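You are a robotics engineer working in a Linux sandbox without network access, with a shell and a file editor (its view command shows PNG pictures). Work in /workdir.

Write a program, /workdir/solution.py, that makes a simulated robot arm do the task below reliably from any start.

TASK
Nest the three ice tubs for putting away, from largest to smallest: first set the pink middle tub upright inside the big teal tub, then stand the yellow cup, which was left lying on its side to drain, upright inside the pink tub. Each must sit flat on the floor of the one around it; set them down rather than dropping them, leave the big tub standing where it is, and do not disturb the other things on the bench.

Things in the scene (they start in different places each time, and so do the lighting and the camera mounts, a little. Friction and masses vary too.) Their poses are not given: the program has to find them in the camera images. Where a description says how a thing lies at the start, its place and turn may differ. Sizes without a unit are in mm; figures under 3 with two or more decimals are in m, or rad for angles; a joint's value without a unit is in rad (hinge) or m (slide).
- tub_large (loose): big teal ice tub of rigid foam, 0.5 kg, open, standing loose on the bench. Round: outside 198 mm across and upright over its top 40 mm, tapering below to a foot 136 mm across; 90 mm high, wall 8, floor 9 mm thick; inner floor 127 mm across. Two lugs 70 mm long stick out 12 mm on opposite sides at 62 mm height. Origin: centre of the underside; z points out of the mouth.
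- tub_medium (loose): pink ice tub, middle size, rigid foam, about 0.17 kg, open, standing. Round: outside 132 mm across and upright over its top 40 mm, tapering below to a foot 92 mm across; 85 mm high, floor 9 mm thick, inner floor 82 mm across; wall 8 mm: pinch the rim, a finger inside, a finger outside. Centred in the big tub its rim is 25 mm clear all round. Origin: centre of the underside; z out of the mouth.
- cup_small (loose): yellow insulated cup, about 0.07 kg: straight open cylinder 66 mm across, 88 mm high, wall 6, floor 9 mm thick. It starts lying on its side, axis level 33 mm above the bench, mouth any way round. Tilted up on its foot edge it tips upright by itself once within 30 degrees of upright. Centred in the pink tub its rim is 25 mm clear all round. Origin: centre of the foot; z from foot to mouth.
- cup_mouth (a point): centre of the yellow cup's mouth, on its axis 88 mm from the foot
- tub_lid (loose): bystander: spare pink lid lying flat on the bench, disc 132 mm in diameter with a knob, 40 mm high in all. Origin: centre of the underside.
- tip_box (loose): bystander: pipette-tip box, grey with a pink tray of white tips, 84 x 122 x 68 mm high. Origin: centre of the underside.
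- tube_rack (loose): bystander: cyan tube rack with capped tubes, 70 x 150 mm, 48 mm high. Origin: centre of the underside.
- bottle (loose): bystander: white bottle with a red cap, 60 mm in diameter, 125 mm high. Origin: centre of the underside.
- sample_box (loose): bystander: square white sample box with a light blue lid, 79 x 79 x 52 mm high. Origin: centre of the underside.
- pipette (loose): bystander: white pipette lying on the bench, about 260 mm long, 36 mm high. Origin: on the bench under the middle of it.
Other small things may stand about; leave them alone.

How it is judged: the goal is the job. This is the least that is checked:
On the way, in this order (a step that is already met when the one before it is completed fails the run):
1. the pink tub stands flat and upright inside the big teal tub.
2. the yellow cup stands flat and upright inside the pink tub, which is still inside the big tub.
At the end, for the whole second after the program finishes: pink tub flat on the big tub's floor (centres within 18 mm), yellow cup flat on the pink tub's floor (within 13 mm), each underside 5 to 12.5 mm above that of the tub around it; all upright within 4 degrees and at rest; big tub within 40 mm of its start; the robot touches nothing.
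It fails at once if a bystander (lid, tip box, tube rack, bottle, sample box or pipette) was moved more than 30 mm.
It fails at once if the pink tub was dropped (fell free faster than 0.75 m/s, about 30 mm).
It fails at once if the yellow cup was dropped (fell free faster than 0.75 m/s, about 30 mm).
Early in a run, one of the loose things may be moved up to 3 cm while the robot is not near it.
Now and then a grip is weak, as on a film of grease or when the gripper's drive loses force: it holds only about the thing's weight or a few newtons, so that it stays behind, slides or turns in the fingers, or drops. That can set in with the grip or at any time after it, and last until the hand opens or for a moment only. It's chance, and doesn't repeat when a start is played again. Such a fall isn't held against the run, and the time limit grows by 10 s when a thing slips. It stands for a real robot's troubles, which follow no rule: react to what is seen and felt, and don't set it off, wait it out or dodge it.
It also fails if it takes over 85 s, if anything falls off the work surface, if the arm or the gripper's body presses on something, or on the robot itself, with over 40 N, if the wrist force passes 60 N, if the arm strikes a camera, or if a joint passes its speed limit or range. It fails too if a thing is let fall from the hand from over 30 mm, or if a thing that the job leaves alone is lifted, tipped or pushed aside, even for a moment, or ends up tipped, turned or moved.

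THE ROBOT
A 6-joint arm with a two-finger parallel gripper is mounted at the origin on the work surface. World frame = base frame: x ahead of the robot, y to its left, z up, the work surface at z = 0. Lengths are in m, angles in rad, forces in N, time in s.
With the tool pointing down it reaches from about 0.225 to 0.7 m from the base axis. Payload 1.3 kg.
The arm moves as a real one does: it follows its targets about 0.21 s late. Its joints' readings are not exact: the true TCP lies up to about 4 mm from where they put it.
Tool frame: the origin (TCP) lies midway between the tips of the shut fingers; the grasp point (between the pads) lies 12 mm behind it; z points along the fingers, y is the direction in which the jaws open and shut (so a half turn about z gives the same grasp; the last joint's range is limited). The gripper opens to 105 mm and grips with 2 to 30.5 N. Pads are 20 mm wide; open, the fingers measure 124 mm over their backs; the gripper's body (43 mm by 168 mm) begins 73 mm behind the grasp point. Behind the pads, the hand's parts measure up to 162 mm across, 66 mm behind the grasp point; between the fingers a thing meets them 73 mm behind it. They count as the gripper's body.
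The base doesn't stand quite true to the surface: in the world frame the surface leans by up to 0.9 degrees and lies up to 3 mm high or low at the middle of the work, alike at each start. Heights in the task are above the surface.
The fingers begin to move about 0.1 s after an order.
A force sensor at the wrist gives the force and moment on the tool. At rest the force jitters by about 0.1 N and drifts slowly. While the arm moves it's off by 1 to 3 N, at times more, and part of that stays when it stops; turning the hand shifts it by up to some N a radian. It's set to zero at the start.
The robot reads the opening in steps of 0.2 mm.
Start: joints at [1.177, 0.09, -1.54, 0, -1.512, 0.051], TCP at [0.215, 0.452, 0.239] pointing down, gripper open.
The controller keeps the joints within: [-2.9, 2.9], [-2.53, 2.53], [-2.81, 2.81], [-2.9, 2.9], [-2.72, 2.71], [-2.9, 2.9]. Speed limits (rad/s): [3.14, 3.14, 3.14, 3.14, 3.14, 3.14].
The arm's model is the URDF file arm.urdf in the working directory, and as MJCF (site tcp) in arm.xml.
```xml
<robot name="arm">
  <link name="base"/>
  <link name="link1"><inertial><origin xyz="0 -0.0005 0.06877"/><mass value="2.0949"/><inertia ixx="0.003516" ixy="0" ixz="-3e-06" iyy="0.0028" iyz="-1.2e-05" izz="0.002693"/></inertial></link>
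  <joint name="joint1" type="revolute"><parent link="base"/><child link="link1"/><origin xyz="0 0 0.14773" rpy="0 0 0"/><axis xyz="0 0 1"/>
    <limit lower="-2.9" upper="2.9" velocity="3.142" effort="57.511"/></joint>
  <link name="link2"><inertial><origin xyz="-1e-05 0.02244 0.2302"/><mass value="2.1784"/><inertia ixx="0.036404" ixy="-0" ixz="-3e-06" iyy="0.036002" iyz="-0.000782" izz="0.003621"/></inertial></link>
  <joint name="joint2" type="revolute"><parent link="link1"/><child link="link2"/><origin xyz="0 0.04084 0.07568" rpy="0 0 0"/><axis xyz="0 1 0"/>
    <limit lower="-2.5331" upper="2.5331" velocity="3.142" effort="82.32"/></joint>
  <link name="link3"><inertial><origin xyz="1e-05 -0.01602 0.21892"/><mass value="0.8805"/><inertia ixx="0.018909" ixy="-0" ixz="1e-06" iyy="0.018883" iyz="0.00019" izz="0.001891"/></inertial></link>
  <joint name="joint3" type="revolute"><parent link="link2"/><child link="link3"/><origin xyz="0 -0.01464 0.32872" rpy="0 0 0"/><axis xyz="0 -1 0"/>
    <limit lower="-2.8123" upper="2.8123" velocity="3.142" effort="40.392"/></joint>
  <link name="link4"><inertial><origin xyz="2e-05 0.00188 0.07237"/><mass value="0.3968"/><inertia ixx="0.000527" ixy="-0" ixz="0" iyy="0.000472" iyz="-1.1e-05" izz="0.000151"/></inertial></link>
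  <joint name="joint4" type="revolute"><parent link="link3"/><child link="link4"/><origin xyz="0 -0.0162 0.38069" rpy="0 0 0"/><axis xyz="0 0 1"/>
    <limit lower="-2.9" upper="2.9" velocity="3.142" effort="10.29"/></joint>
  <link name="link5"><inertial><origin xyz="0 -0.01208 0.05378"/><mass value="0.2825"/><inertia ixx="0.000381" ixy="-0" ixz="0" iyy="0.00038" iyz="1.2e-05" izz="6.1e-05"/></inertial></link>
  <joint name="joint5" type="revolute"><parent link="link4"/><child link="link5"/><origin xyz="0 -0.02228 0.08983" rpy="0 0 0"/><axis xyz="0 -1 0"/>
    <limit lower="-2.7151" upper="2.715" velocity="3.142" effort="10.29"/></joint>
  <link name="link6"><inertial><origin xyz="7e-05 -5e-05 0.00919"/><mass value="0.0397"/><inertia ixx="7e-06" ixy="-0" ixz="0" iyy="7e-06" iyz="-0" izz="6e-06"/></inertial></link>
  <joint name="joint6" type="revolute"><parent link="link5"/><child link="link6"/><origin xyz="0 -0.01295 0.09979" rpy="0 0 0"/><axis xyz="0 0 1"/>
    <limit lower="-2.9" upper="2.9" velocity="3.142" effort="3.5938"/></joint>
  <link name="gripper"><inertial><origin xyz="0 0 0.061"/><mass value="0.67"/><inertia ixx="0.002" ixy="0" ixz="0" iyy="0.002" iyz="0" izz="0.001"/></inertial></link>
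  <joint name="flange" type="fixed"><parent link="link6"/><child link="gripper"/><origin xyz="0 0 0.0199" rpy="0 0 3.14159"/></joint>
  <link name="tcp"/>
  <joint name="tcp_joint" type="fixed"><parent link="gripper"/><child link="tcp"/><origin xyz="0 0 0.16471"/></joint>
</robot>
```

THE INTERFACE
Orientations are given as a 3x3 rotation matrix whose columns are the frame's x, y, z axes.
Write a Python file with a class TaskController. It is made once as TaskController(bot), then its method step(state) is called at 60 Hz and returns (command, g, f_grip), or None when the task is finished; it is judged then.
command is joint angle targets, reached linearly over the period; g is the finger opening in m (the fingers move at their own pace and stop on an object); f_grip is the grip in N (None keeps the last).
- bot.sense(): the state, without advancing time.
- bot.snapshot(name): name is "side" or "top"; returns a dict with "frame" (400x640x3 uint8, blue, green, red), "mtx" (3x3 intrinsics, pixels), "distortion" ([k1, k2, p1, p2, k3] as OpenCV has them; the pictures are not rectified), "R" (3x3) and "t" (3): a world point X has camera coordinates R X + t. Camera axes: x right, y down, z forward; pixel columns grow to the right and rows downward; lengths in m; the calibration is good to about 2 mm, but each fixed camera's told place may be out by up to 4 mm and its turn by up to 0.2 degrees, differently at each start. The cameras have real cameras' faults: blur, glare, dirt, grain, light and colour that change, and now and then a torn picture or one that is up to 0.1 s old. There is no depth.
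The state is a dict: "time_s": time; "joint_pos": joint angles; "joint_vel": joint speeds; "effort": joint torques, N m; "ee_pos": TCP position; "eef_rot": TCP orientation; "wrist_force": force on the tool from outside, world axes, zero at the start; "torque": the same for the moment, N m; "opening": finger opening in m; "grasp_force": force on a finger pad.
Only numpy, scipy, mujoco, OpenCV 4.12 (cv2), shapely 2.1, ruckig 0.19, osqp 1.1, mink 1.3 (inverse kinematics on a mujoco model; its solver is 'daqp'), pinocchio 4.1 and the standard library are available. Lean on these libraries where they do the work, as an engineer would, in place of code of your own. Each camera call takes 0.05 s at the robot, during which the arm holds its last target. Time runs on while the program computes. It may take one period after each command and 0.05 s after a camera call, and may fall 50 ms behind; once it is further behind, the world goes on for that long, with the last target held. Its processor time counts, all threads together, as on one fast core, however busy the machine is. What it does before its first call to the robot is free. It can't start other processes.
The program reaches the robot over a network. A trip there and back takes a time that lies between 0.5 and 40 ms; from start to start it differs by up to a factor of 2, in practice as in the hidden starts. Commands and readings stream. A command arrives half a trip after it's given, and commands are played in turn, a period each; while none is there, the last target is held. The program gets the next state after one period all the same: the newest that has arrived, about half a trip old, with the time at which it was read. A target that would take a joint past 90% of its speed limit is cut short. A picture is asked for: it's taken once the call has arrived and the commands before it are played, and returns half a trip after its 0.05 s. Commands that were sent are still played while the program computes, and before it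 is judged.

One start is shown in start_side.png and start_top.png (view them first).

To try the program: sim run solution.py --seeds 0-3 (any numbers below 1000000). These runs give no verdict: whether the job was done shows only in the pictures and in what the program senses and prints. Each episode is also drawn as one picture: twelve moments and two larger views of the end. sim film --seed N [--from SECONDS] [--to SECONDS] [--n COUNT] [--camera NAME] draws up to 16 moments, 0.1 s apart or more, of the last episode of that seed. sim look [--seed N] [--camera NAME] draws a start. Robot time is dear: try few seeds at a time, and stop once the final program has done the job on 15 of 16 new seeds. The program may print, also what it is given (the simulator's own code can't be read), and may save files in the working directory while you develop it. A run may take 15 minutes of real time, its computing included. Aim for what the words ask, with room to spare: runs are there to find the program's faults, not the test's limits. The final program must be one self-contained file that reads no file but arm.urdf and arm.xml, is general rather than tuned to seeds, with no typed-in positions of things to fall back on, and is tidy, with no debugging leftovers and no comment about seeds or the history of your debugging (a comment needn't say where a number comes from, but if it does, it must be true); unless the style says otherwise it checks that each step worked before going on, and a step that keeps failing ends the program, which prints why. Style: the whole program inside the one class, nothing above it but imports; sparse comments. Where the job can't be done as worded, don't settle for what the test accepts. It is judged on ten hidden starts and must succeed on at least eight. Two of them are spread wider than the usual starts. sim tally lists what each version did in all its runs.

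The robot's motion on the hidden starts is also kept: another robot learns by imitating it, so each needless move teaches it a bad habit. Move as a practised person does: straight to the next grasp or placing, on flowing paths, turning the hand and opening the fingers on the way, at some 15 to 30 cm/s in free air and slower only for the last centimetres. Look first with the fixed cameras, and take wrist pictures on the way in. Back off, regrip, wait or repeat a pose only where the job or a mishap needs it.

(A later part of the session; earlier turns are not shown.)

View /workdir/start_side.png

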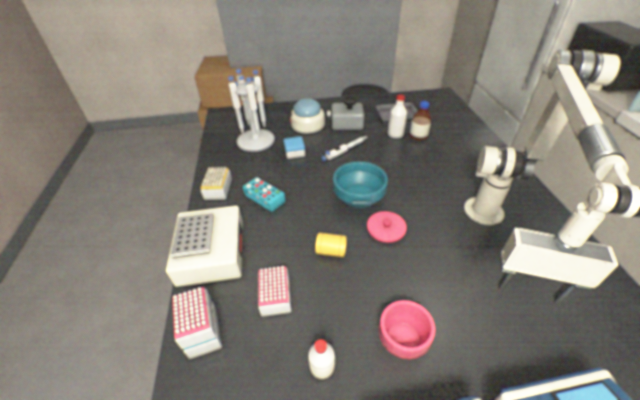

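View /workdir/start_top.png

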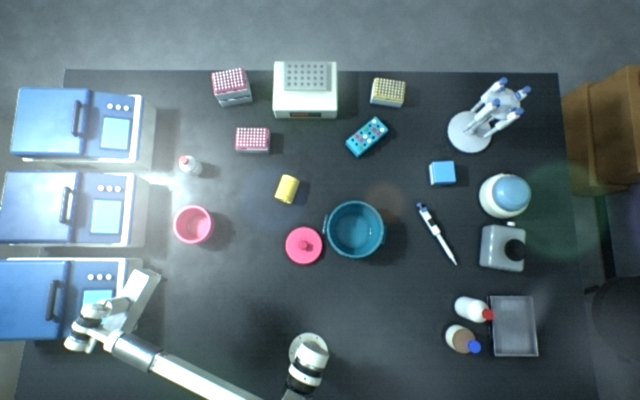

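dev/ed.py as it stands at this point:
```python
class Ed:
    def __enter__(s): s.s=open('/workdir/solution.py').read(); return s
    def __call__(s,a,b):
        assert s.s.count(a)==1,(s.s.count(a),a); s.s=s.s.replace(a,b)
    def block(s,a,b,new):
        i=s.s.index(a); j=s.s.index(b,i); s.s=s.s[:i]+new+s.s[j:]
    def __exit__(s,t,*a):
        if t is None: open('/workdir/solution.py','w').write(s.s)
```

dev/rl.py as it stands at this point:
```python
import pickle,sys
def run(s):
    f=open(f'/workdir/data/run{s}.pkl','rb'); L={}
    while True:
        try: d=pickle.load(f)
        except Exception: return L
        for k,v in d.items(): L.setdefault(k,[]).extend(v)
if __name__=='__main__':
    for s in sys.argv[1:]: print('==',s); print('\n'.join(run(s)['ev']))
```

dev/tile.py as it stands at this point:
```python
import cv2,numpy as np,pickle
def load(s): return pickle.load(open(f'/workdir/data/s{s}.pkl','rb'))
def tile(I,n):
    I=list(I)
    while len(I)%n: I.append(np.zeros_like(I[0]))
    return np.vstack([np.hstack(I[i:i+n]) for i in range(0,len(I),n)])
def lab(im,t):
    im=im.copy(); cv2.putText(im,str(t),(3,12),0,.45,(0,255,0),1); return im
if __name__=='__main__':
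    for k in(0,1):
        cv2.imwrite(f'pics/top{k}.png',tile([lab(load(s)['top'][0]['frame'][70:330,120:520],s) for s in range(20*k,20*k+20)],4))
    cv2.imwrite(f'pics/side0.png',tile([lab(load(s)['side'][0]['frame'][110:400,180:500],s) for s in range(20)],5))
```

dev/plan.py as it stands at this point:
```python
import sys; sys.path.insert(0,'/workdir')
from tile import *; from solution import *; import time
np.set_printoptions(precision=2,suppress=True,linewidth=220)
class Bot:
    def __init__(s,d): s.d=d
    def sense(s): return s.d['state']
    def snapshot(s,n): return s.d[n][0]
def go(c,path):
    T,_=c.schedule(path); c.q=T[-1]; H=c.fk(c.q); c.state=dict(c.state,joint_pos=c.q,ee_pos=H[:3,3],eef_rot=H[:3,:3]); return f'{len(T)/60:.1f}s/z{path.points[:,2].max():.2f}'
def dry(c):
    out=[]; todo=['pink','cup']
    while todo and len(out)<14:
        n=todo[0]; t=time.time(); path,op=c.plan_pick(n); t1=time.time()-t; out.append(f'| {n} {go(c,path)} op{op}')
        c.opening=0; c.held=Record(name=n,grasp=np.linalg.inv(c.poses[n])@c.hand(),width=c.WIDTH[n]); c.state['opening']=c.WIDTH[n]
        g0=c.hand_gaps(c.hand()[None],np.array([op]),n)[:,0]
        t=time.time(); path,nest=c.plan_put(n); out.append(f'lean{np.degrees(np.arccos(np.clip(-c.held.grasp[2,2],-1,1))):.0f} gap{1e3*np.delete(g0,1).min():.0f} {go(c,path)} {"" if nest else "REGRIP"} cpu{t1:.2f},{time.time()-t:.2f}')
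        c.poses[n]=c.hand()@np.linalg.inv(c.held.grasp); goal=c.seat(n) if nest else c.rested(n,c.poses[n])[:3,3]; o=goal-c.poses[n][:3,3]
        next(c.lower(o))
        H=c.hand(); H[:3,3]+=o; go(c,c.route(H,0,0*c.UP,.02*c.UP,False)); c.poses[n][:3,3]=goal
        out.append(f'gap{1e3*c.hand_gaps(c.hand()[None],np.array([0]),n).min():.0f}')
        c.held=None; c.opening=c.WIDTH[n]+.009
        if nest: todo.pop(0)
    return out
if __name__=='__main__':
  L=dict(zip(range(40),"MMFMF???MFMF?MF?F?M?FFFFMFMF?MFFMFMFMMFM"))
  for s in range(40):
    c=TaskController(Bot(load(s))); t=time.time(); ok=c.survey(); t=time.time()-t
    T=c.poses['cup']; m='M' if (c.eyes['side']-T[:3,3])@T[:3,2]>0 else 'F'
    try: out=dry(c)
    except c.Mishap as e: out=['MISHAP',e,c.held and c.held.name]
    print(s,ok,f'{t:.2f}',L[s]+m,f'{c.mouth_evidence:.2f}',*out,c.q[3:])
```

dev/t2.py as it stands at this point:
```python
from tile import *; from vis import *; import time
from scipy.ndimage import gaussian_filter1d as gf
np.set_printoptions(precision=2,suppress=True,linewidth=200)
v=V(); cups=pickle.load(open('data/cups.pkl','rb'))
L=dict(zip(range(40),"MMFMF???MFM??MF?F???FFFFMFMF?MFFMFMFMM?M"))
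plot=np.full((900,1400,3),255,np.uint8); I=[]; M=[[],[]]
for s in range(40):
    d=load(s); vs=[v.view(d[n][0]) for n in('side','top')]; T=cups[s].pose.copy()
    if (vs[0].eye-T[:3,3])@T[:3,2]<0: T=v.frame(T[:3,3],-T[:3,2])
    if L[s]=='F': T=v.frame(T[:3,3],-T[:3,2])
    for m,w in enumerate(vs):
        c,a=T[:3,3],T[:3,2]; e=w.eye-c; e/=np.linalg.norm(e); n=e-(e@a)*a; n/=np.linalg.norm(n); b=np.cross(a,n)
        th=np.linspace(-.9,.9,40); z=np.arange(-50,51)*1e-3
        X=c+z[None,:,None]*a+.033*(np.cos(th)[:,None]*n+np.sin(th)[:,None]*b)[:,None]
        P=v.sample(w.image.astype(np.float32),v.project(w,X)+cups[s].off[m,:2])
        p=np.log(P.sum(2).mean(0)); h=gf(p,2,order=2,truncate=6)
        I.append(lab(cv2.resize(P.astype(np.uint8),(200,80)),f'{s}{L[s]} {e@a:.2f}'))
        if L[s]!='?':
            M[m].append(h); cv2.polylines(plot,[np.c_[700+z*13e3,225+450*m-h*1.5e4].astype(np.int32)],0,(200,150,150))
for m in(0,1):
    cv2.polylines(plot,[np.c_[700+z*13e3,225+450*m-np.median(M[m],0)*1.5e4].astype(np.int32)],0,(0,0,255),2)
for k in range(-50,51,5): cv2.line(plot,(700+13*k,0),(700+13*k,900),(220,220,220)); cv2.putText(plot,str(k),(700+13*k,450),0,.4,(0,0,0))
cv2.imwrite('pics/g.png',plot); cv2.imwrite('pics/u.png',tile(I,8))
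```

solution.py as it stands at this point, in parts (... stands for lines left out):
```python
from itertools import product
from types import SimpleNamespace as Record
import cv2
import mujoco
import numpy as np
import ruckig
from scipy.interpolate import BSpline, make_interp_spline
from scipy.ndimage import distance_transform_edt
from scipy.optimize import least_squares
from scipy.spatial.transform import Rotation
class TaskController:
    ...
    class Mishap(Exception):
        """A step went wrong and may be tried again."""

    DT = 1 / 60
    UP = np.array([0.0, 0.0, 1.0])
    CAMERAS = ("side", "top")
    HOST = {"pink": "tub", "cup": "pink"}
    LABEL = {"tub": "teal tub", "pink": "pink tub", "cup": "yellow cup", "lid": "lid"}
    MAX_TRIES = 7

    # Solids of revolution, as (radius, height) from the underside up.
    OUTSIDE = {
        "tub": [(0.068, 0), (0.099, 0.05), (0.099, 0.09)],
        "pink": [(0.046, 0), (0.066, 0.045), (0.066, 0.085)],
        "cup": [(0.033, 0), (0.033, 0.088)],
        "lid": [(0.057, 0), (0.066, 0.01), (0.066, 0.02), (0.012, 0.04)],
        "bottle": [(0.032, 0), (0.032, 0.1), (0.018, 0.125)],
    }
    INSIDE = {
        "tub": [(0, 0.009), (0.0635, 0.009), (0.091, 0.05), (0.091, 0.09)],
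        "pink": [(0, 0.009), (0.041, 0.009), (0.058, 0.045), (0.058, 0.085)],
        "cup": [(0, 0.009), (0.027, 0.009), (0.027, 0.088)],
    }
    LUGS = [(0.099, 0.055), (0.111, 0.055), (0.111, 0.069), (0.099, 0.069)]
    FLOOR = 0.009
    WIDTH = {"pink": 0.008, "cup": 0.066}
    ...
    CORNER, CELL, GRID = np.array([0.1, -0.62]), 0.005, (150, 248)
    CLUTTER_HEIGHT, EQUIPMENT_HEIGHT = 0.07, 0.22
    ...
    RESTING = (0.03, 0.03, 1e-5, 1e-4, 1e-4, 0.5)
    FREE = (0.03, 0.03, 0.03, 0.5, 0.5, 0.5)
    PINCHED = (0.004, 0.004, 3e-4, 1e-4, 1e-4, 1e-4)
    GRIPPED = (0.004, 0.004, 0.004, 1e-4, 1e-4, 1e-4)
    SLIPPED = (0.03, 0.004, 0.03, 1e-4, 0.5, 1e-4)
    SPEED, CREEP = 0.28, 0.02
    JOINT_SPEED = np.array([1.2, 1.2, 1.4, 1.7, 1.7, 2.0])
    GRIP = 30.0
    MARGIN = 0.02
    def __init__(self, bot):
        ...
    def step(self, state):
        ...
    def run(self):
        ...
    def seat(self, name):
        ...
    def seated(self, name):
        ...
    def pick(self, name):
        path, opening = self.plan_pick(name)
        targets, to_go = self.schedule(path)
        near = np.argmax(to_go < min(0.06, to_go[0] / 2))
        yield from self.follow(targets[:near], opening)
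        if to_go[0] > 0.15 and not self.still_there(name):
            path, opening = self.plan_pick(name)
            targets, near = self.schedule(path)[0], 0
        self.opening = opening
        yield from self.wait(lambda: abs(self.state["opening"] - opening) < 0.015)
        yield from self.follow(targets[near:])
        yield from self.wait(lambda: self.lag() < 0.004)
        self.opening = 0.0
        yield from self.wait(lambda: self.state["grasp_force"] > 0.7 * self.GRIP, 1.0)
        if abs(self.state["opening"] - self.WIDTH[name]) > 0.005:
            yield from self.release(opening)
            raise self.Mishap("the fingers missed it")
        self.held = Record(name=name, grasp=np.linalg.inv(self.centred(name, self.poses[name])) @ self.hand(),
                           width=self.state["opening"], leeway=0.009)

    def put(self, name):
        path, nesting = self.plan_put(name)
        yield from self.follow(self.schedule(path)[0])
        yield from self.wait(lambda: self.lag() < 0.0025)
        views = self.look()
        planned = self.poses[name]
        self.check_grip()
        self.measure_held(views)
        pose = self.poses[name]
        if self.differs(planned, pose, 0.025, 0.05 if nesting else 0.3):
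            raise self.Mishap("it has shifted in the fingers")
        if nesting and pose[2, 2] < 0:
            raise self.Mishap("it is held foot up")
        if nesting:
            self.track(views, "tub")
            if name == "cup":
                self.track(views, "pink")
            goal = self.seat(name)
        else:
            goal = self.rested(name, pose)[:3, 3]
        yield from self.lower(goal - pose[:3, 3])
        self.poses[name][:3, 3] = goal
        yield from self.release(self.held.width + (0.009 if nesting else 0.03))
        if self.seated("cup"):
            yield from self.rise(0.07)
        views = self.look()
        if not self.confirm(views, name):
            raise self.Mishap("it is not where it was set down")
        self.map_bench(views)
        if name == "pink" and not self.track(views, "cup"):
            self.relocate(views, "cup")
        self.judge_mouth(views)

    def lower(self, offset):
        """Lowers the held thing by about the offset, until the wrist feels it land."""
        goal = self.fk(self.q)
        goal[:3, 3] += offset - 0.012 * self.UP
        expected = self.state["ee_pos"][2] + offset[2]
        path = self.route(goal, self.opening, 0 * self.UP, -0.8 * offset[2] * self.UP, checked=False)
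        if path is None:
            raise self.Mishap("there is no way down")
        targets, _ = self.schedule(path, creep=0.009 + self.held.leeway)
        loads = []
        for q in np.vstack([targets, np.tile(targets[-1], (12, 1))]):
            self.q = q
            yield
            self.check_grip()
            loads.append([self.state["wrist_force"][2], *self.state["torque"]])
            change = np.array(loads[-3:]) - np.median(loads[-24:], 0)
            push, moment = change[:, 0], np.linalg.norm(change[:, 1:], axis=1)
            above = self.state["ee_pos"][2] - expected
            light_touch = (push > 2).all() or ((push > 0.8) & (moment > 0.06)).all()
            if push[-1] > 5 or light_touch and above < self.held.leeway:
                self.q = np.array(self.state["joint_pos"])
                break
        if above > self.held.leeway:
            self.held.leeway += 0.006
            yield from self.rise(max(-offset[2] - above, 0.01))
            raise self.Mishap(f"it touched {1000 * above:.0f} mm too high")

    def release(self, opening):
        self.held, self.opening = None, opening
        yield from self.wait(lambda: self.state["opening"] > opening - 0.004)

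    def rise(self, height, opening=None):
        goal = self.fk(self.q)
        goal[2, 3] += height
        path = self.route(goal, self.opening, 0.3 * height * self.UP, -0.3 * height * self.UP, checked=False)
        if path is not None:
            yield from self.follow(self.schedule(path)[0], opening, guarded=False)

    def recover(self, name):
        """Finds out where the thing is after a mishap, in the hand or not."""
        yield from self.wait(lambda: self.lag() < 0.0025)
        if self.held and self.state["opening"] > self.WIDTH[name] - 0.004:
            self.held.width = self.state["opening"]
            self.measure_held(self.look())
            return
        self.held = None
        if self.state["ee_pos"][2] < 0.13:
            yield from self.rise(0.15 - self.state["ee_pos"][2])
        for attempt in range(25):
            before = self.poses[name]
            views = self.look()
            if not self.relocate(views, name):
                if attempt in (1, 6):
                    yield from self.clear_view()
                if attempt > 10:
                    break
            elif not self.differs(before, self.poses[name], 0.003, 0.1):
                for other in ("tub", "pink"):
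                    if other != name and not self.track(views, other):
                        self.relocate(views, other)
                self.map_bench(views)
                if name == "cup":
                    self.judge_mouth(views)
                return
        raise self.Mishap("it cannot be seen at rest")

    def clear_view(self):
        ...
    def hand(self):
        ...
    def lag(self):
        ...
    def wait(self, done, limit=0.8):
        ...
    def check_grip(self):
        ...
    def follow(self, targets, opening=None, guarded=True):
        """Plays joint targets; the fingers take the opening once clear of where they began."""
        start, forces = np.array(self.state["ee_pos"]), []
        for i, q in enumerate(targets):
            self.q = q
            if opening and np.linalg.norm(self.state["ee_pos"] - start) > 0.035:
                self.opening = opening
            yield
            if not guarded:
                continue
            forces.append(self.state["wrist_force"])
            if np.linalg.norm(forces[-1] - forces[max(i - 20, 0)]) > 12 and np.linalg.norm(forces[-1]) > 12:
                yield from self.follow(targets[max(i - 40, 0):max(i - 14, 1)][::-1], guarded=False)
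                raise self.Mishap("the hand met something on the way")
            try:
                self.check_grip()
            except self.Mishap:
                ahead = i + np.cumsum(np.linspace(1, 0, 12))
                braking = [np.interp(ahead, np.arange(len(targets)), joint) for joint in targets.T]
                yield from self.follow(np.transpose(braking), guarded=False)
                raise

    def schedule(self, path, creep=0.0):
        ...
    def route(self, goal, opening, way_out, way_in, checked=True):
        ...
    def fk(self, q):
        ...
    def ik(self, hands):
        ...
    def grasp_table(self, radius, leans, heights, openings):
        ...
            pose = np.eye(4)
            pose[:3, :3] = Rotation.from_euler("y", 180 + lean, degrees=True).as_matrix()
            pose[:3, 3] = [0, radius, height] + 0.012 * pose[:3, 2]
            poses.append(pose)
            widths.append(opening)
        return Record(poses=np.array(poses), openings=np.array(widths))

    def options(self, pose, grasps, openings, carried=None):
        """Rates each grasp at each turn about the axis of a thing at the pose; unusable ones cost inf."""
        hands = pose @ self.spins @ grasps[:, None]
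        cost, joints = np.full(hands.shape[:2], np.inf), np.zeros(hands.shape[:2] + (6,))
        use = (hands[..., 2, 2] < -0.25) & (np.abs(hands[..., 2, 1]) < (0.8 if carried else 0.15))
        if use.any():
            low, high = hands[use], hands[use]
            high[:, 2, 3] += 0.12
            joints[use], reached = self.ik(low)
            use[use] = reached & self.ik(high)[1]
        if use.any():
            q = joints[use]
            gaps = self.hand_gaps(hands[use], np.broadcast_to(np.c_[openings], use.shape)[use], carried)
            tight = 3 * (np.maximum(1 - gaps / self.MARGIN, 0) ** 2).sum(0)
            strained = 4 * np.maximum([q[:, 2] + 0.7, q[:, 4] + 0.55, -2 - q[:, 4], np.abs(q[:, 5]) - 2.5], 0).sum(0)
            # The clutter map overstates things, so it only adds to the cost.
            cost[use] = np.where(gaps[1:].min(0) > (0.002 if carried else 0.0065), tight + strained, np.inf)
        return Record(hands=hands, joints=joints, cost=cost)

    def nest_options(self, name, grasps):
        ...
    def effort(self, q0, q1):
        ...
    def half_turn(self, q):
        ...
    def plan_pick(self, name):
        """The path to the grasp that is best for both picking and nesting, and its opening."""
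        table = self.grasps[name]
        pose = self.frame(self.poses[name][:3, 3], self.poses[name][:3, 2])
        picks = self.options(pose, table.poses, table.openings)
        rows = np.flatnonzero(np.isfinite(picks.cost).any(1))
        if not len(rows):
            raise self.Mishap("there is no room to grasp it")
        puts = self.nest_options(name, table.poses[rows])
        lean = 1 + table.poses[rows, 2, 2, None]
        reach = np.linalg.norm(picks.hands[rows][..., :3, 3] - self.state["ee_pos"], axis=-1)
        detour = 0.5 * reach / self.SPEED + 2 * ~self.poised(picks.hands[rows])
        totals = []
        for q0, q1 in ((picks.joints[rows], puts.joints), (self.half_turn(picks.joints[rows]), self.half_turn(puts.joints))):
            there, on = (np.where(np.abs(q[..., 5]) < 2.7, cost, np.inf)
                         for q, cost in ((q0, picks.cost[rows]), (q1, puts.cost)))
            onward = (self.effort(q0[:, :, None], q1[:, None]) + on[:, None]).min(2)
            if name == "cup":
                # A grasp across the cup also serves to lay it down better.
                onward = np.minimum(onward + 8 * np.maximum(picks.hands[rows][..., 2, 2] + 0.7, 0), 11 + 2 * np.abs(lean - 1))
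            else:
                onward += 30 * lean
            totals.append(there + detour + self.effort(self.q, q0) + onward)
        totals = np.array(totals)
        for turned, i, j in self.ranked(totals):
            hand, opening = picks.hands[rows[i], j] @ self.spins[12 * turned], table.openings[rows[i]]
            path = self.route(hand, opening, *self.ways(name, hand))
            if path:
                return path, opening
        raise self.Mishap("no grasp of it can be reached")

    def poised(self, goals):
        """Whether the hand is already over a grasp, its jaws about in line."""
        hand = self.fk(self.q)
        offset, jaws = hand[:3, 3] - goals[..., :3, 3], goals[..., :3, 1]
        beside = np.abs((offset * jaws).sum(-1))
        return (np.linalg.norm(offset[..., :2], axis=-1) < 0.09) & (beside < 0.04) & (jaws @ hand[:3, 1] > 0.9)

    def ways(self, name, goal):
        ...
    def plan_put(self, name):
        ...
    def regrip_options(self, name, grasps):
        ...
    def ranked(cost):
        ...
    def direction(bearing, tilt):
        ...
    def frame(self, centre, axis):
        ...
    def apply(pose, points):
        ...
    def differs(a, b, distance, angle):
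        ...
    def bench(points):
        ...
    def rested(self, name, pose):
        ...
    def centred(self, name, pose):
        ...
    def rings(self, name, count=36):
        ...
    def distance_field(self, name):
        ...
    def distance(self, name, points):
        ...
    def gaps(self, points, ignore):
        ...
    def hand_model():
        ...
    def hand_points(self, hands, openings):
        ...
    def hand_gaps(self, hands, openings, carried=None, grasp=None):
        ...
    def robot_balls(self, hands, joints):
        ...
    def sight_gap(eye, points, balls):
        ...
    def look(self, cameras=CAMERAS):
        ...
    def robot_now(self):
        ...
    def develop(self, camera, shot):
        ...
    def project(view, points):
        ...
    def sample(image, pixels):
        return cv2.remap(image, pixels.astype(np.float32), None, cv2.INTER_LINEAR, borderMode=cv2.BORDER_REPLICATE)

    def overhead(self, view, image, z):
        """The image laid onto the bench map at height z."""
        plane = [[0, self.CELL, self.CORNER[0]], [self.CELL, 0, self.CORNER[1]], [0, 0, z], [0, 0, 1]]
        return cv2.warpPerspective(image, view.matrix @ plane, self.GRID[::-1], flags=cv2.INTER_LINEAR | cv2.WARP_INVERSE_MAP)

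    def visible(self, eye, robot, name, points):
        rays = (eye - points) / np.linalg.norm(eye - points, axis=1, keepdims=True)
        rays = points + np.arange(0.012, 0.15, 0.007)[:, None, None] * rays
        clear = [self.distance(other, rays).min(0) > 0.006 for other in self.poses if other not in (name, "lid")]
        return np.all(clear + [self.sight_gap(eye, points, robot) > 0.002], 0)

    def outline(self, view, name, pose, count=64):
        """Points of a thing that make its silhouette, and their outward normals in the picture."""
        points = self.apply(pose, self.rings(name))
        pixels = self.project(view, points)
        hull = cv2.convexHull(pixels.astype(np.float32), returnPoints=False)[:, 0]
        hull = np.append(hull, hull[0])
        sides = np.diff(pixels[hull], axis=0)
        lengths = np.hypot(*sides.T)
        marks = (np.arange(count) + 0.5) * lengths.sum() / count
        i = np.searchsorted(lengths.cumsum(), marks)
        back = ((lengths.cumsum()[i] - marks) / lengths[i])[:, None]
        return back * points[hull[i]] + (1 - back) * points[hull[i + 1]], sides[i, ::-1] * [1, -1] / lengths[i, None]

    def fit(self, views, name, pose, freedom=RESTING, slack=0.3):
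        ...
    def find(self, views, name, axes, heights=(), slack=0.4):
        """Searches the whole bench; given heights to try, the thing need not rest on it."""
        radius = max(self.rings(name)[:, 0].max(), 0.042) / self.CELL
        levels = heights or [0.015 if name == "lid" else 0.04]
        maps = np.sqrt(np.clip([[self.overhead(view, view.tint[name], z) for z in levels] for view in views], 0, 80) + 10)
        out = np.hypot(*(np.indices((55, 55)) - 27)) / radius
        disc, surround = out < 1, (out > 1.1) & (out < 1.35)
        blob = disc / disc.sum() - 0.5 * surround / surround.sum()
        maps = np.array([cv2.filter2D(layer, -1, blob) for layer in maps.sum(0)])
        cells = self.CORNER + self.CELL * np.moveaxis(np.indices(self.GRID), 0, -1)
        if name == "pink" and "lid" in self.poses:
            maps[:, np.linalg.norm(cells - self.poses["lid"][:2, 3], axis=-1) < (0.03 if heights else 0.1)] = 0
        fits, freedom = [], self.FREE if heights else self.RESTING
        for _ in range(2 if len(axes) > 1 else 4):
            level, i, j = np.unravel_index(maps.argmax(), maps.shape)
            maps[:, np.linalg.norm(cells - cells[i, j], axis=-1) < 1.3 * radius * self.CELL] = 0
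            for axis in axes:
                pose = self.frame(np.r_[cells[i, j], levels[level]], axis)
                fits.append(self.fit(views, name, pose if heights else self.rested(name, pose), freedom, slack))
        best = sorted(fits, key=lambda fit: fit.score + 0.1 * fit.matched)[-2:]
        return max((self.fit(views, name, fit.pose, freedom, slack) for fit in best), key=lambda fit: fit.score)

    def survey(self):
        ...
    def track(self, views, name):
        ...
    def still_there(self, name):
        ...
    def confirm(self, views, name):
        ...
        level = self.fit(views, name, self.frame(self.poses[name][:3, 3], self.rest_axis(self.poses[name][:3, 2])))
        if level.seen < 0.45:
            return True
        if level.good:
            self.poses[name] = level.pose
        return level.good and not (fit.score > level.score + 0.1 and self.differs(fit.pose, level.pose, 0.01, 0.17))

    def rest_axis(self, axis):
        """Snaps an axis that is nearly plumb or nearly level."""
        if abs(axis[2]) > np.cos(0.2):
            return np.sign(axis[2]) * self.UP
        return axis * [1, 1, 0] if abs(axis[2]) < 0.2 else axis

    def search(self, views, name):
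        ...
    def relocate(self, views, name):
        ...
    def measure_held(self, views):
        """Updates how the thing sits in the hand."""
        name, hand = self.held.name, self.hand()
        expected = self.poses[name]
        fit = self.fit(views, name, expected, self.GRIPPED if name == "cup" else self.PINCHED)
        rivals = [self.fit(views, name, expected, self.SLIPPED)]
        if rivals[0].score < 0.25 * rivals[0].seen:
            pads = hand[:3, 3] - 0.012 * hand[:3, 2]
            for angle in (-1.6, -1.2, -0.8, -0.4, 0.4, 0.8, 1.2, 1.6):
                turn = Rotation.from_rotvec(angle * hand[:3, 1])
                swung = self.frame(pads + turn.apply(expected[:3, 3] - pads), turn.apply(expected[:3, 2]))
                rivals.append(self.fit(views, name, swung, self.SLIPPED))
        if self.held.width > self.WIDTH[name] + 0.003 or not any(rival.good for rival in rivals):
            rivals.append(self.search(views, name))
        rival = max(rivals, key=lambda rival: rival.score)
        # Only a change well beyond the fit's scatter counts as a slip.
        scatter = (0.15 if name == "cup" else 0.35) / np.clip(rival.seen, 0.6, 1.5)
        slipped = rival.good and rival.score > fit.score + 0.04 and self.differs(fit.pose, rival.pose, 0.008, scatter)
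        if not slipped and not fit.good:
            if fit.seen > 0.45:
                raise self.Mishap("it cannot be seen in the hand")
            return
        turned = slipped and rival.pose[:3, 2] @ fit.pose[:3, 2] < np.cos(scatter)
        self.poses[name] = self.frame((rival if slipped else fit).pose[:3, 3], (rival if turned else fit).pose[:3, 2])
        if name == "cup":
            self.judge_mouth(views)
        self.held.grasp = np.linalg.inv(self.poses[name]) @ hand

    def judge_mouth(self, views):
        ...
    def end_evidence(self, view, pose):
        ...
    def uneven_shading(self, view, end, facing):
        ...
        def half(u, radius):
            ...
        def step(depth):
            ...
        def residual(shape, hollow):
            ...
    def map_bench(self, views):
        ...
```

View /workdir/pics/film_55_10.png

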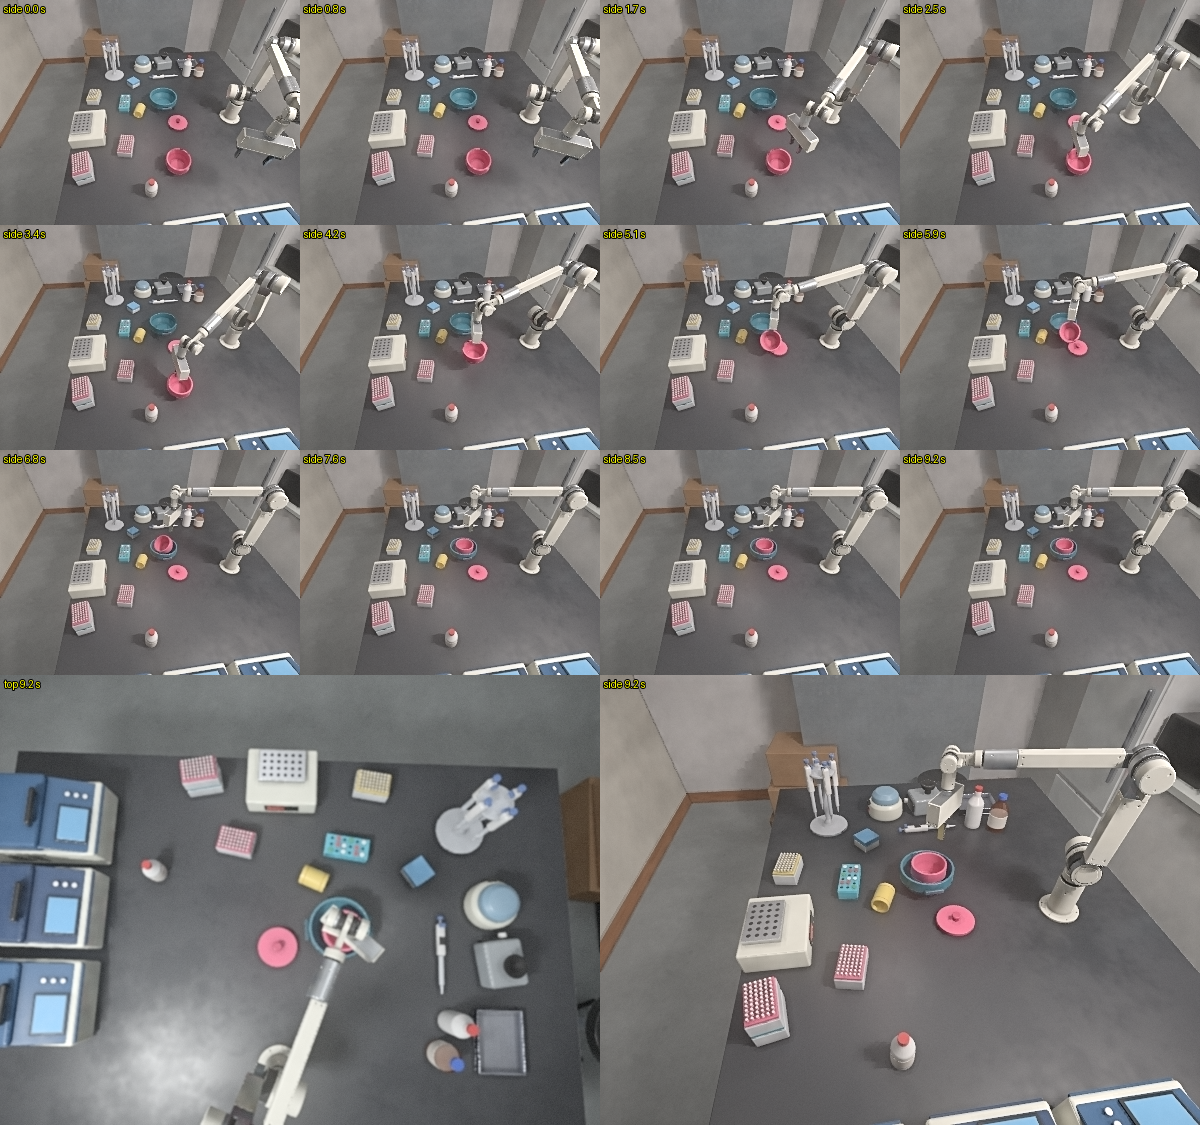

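```bash
cd /workdir/dev; python - <<'E'
from ed import Ed
with Ed() as r:
    r("MAX_TRIES = 7","MAX_TRIES = 9")
    r.block("    def visible(self","    def outline",'''    def visible(self, eye, robot, name, points):
        towards = (eye - points) / np.linalg.norm(eye - points, axis=1, keepdims=True)
        rays = points + np.arange(0.012, 0.15, 0.007)[:, None, None] * towards
        clear = [self.distance(other, rays).min(0) > 0.006 for other in self.poses if other not in (name, "lid")]
        return np.all(clear + [self.sight_gap(eye, points, robot) > 0.002, ~self.before_lid(eye, name, points)], 0)

    def before_lid(self, eye, name, points):
        """Which points of the pink tub cannot be told from the pink lid behind them."""
        if name != "pink" or "lid" not in self.poses:
            return np.zeros(points.shape[:-1], bool)
        lid = self.poses["lid"][:3, 3]
        behind = eye + (points - eye) * (lid[2] - eye[2]) / (points[..., 2:] - eye[2])
        return np.linalg.norm(behind - lid, axis=-1) < 0.078

''')
    r.block("        maps = np.sqrt(np.clip([[","        fits, freedom = []",'''        cells = np.moveaxis(np.meshgrid(*(self.CORNER[k] + self.CELL * np.arange(self.GRID[k]) for k in (0, 1)),
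                                        levels, indexing="ij"), 0, -1)
        tints = [np.dstack([self.overhead(view, view.tint[name], z) for z in levels])
                 * ~self.before_lid(view.eye, name, cells) for view in views]
        out = np.hypot(*(np.indices((55, 55)) - 27)) / radius
        disc, surround = out < 1, (out > 1.1) & (out < 1.35)
        blob = disc / disc.sum() - 0.5 * surround / surround.sum()
        likely = np.atleast_3d(cv2.filter2D(np.sqrt(np.clip(tints, 0, 80) + 10).sum(0), -1, blob))
''')
    r.block("            level, i, j = np.unravel","                fits.append(self.fit(views, name, pose if",'''            spot = cells.reshape(-1, 3)[likely.argmax()]
            likely[np.linalg.norm((cells - spot)[..., :2], axis=-1) < 1.3 * radius * self.CELL] = 0
            for axis in axes:
                pose = self.frame(spot, axis)
''')
    r.block("        fit = self.fit(views, name, expected, self.GRIPPED if","        turned = slipped",'''        fit = self.fit(views, name, expected, self.GRIPPED if name == "cup" else self.PINCHED)
        # A thing swings about the jaws' axis, unless it has prised them apart.
        prised = self.held.width > self.WIDTH[name] + 0.003
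        freedom, pivot = (self.FREE, hand[:3, 0]) if prised else (self.SLIPPED, hand[:3, 1])
        rival = self.fit(views, name, expected, freedom)
        if prised or rival.score < 0.25 * rival.seen:
            pads, rivals = hand[:3, 3] - 0.012 * hand[:3, 2], [rival]
            for turn in Rotation.from_rotvec(np.outer([-1.6, -1.2, -0.8, -0.4, 0.4, 0.8, 1.2, 1.6], pivot)):
                swung = self.frame(pads + turn.apply(expected[:3, 3] - pads), turn.apply(expected[:3, 2]))
                rivals.append(self.fit(views, name, swung, freedom))
            rival = self.fit(views, name, max(rivals, key=lambda rival: rival.score).pose, freedom)
        if not fit.good and not rival.good:
            return
        # Only a change well beyond the fit's scatter counts as a slip.
        scatter = (0.15 if name == "cup" else 0.35) / np.clip(rival.seen, 0.6, 1.5)
        slid = fit.pose[2, 3] - rival.pose[2, 3] > 0.008
        slipped = rival.score > fit.score + 0.04 and (slid or self.differs(fit.pose, rival.pose, 0.015, scatter))
''')
    r("""lambda: self.state["grasp_force"] > 0.7 * self.GRIP, 1.0)""","""lambda: self.state["opening"] < self.WIDTH[name] + 0.002, 1.0)""")
    r("""if self.held and self.state["opening"] > self.WIDTH[name] - 0.004:""","""if self.held and self.state["opening"] > self.WIDTH[name] - 0.004 and self.state["grasp_force"] > 0.5:""")
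    r("""        yield from self.wait(lambda: self.lag() < 0.0025)
        if self.held and""","""        yield from self.wait(lambda: self.lag() < 0.0025)
        if self.held:
            yield from self.wait(lambda: self.state["grasp_force"] > 0.5 or self.state["opening"] < 0.003, 0.4)
        if self.held and""")
    r.block("        if self.differs(planned, pose, 0.025","        yield from self.release(self.held.width",'''        if self.differs(planned, pose, 0.025, 0.25):
            raise self.Mishap("it has shifted in the fingers")
        if nesting and pose[2, 2] < 0:
            raise self.Mishap("it is held foot up")
        goal = self.frame(pose[:3, 3], self.rest_axis(pose[:3, 2], 0.3))
        if nesting:
            self.track(views, "tub")
            if name == "cup":
                self.track(views, "pink")
            goal[:3, 3] = self.seat(name)
        else:
            goal = self.rested(name, goal)
        yield from self.lower(pose, goal)
        self.poses[name] = goal
''')
    r.block("    def lower(self","        if path is None",'''    def lower(self, pose, goal):
        """Takes the held thing from its pose down to the goal, until the wrist feels it land."""
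        hand, drop = self.hand(), pose[2, 3] - goal[2, 3]
        turn = Rotation.from_rotvec(np.cross(pose[:3, 2], goal[:3, 2])).as_matrix()
        hand[:3] = np.c_[turn @ hand[:3, :3], goal[:3, 3] + turn @ (hand[:3, 3] - pose[:3, 3])]
        expected = hand[2, 3]
        hand[2, 3] -= 0.012
        path = self.route(hand, self.opening, 0 * self.UP, 0.8 * drop * self.UP, checked=False)
''')
    r("max(-offset[2] - above, 0.01)","max(drop - above, 0.01)")
    r("def rest_axis(self, axis):","def rest_axis(self, axis, within=0.2):"); r("np.cos(0.2):","np.cos(within):"); r("abs(axis[2]) < 0.2 else","abs(axis[2]) < np.sin(within) else")
    r("""if opening and np.linalg.norm(self.state["ee_pos"] - start) > 0.035:""","""tcp = self.state["ee_pos"]
            if opening and (tcp[2] > 0.125 or np.linalg.norm(tcp - start) > 0.035):""")
    r("def rise(self, height, opening=None)","def rise(self, height)"); r("[0], opening, guarded=False)","[0], guarded=False)")
    r("def options(self, pose, grasps, openings, carried=None):","def options(self, pose, grasps, openings, carried=None, least_gap=0.002, jaw_slope=0.8):")
    r("(0.8 if carried else 0.15)","jaw_slope"); r("(0.002 if carried else 0.0065)","least_gap")
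    r("""        picks = self.options(pose, table.poses, table.openings)
        rows = np.flatnonzero(np.isfinite(picks.cost).any(1))
        if not len(rows):
            raise self.Mishap("there is no room to grasp it")
""","""        for least_gap, jaw_slope in (0.0065, 0.15), (-0.001, 0.8):
            picks = self.options(pose, table.poses, table.openings, None, least_gap, jaw_slope)
            for turned, i, j in self.ranked(self.pick_costs(name, picks)):
                hand = picks.hands[i, j] @ self.spins[12 * turned]
                path = self.route(hand, table.openings[i], *self.ways(name, hand))
                if path:
                    return path, table.openings[i]
        raise self.Mishap("there is no room to grasp it")

    def pick_costs(self, name, picks):
        \"\"\"What each grasp costs from here to the nest, without and with a half turn of the hand.\"\"\"
        rows = np.isfinite(picks.cost).any(1)
        grasps, hands = self.grasps[name].poses[rows], picks.hands[rows]
""")
    r.block("        puts = self.nest_options(name, table.poses[rows])","    def poised",'''        puts = self.nest_options(name, grasps)
        reach = np.linalg.norm(hands[..., :3, 3] - self.state["ee_pos"], axis=-1)
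        awkward = 0.5 * reach / self.SPEED + 2 * ~self.poised(hands) + 8 * np.maximum(hands[..., 2, 2] + 0.7, 0)
        along = np.abs(grasps[:, 2, 2, None])
        totals = np.full((2,) + picks.cost.shape, np.inf)
        q0, q1 = picks.joints[rows], puts.joints
        for total in totals:
            there = np.where(np.abs(q0[..., 5]) < 2.7, picks.cost[rows], np.inf) + self.effort(self.q, q0)
            nested = np.where(np.abs(q1[..., 5]) < 2.7, puts.cost, np.inf)
            onward = (self.effort(q0[:, :, None], q1[:, None]) + nested[:, None]).min(2)
            # The tub is best pinched along its axis; a grasp across the cup serves to lay it down better.
            onward = np.minimum(onward, 13 + 2 * along) if name == "cup" else np.minimum(onward, 30) + 20 * (1 - along)
            total[rows] = there + awkward + onward
            q0, q1 = self.half_turn(q0), self.half_turn(q1)
        return totals

''')
E
python - <<'E'
s=open('wrap.py').read()
i=s.index('    def lower')
s=s[:i]+'''    def lower(s,a,b):
        o=(b-a)[:3,3]; z=s.state['ee_pos'][2]+o[2]; s.say('lower',1e3*o,'turn %.0f'%np.degrees(np.arccos(min(1,a[:3,2]@b[:3,2]))),'q',s.q); yield from super().lower(a,b); s.say('touch above %.1f'%(1e3*(s.state['ee_pos'][2]-z)),1e3*s.state['ee_pos'])
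    def relocate(s,v,n):
        r=super().relocate(v,n); s.say('relocate',n,r,1e3*s.poses[n][:3,3],10*s.poses[n][:3,2]); return r
    def run(s):
        yield from super().run(); print('offsets',*[1e3*(s.poses[n][:3,3]-s.seat(n))[:2] for n in s.HOST],'mouth %.1f'%s.mouth_evidence)
'''
open('wrap.py','w').write(s)
s=open('plan.py').read().replace("        next(c.lower(o))\n",""); open('plan.py','w').write(s)
E
cd ..; OMP_NUM_THREADS=1 python dev/plan.py | sed 's/| pink[^|]*//' | grep -e REGRIP -e MISHAP -e False
python - <<'E'
import sys,glob; sys.path.insert(0,'dev')
from rl import run; from tile import *
I=[];n=0
for f in glob.glob('data/run*.pkl'):
    s=f[8:-4]; L=run(s)
    for cam in('side','top'):
        S=[x for x in L['shots'] if x[0]==cam]; G=np.array([cv2.GaussianBlur(x[1]['frame'].mean(2),(0,0),1) for x in S]); G=np.diff(G,axis=2); m=np.median(G,0)
        for x,g in zip(S,G):
            n+=1; sh=np.array([(np.roll(m,k,1)*g).sum(1) for k in range(-40,41)]); sh=cv2.blur(sh,(7,1)).argmax(0)-40
            k=(abs(sh[60:340])>1).sum()
            if k>8: print(s,cam,x[2]['time_s'],k,np.unique(sh[60:340])); I.append(lab(x[1]['frame'],s))
print(n)
if I: cv2.imwrite('pics/g.png',tile(I[:6],2))
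E
```

```text
7 True 0.31 ?F 0.09 | cup 2.3s/z0.14 op0.096 lean90 gap44 1.3s/z0.10 REGRIP cpu0.01,0.01 gap20 | cup 0.9s/z0.04 op0.096 lean45 gap44 2.3s/z0.21  cpu0.03,0.01 gap13 [ 0.72 -1.69 -1.99]
23 True 0.33 FF 1.47 | cup 2.5s/z0.14 op0.096 lean90 gap67 1.2s/z0.10 REGRIP cpu0.01,0.01 gap20 | cup 0.9s/z0.04 op0.096 lean67 gap11 2.6s/z0.20  cpu0.02,0.01 gap4 [ 1.18 -1.46 -1.97]
24 True 0.31 MM 1.69 | cup 1.6s/z0.14 op0.096 lean90 gap21 1.1s/z0.10 REGRIP cpu0.01,0.01 gap20 | cup 1.2s/z0.06 op0.096 lean52 gap13 2.0s/z0.21  cpu0.03,0.01 gap12 [ 0.9  -1.44  1.14]
31 True 0.30 FF 0.01 | cup 2.3s/z0.14 op0.096 lean90 gap49 1.3s/z0.10 REGRIP cpu0.01,0.01 gap20 | cup 0.9s/z0.04 op0.096 lean45 gap29 2.3s/z0.21  cpu0.03,0.01 gap13 [ 0.71 -1.73 -2.02]
4 side 0.0583 10 [-19 -18   0   1   9  10  11  12]
4 side 1.7333 17 [-26   0   1   7  19  23  24  31  32  36]
4 side 7.7083 12 [-1  0 19 20 21]
4 side 11.025 12 [ 0 16 17]
4 side 11.1333 12 [ 0 16 17 18]
4 top 0.1167 10 [-1  0  1  2  3  4  5 20]
8 side 3.4083 9 [ 0  8  9 10 11 13]
24 side 0.0583 9 [-6 -5 -2 -1  0  1]
24 side 5.5417 12 [0 1 2 5]
13 side 2.1417 12 [-18 -17 -16 -15  -9  -8  -1   0   1  16  23]
5 side 14.825 11 [ 0  1 18 19 32 33 34]
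5 side 14.9417 12 [ 0  1 18 21 32 33]
10 side 0.0583 25 [-36 -35 -34 -16 -15 -11 -10  -9  -1   0   1   2  28  34  35  36]
10 side 1.9083 29 [-39 -38 -37 -36 -19 -16 -14 -13  -1   0  18  39]
10 side 4.825 31 [ 0  1  8  9 16 17 18 19 39 40]
25 side 1.85 10 [-23 -15  -2  -1   0   9  10]
239
```

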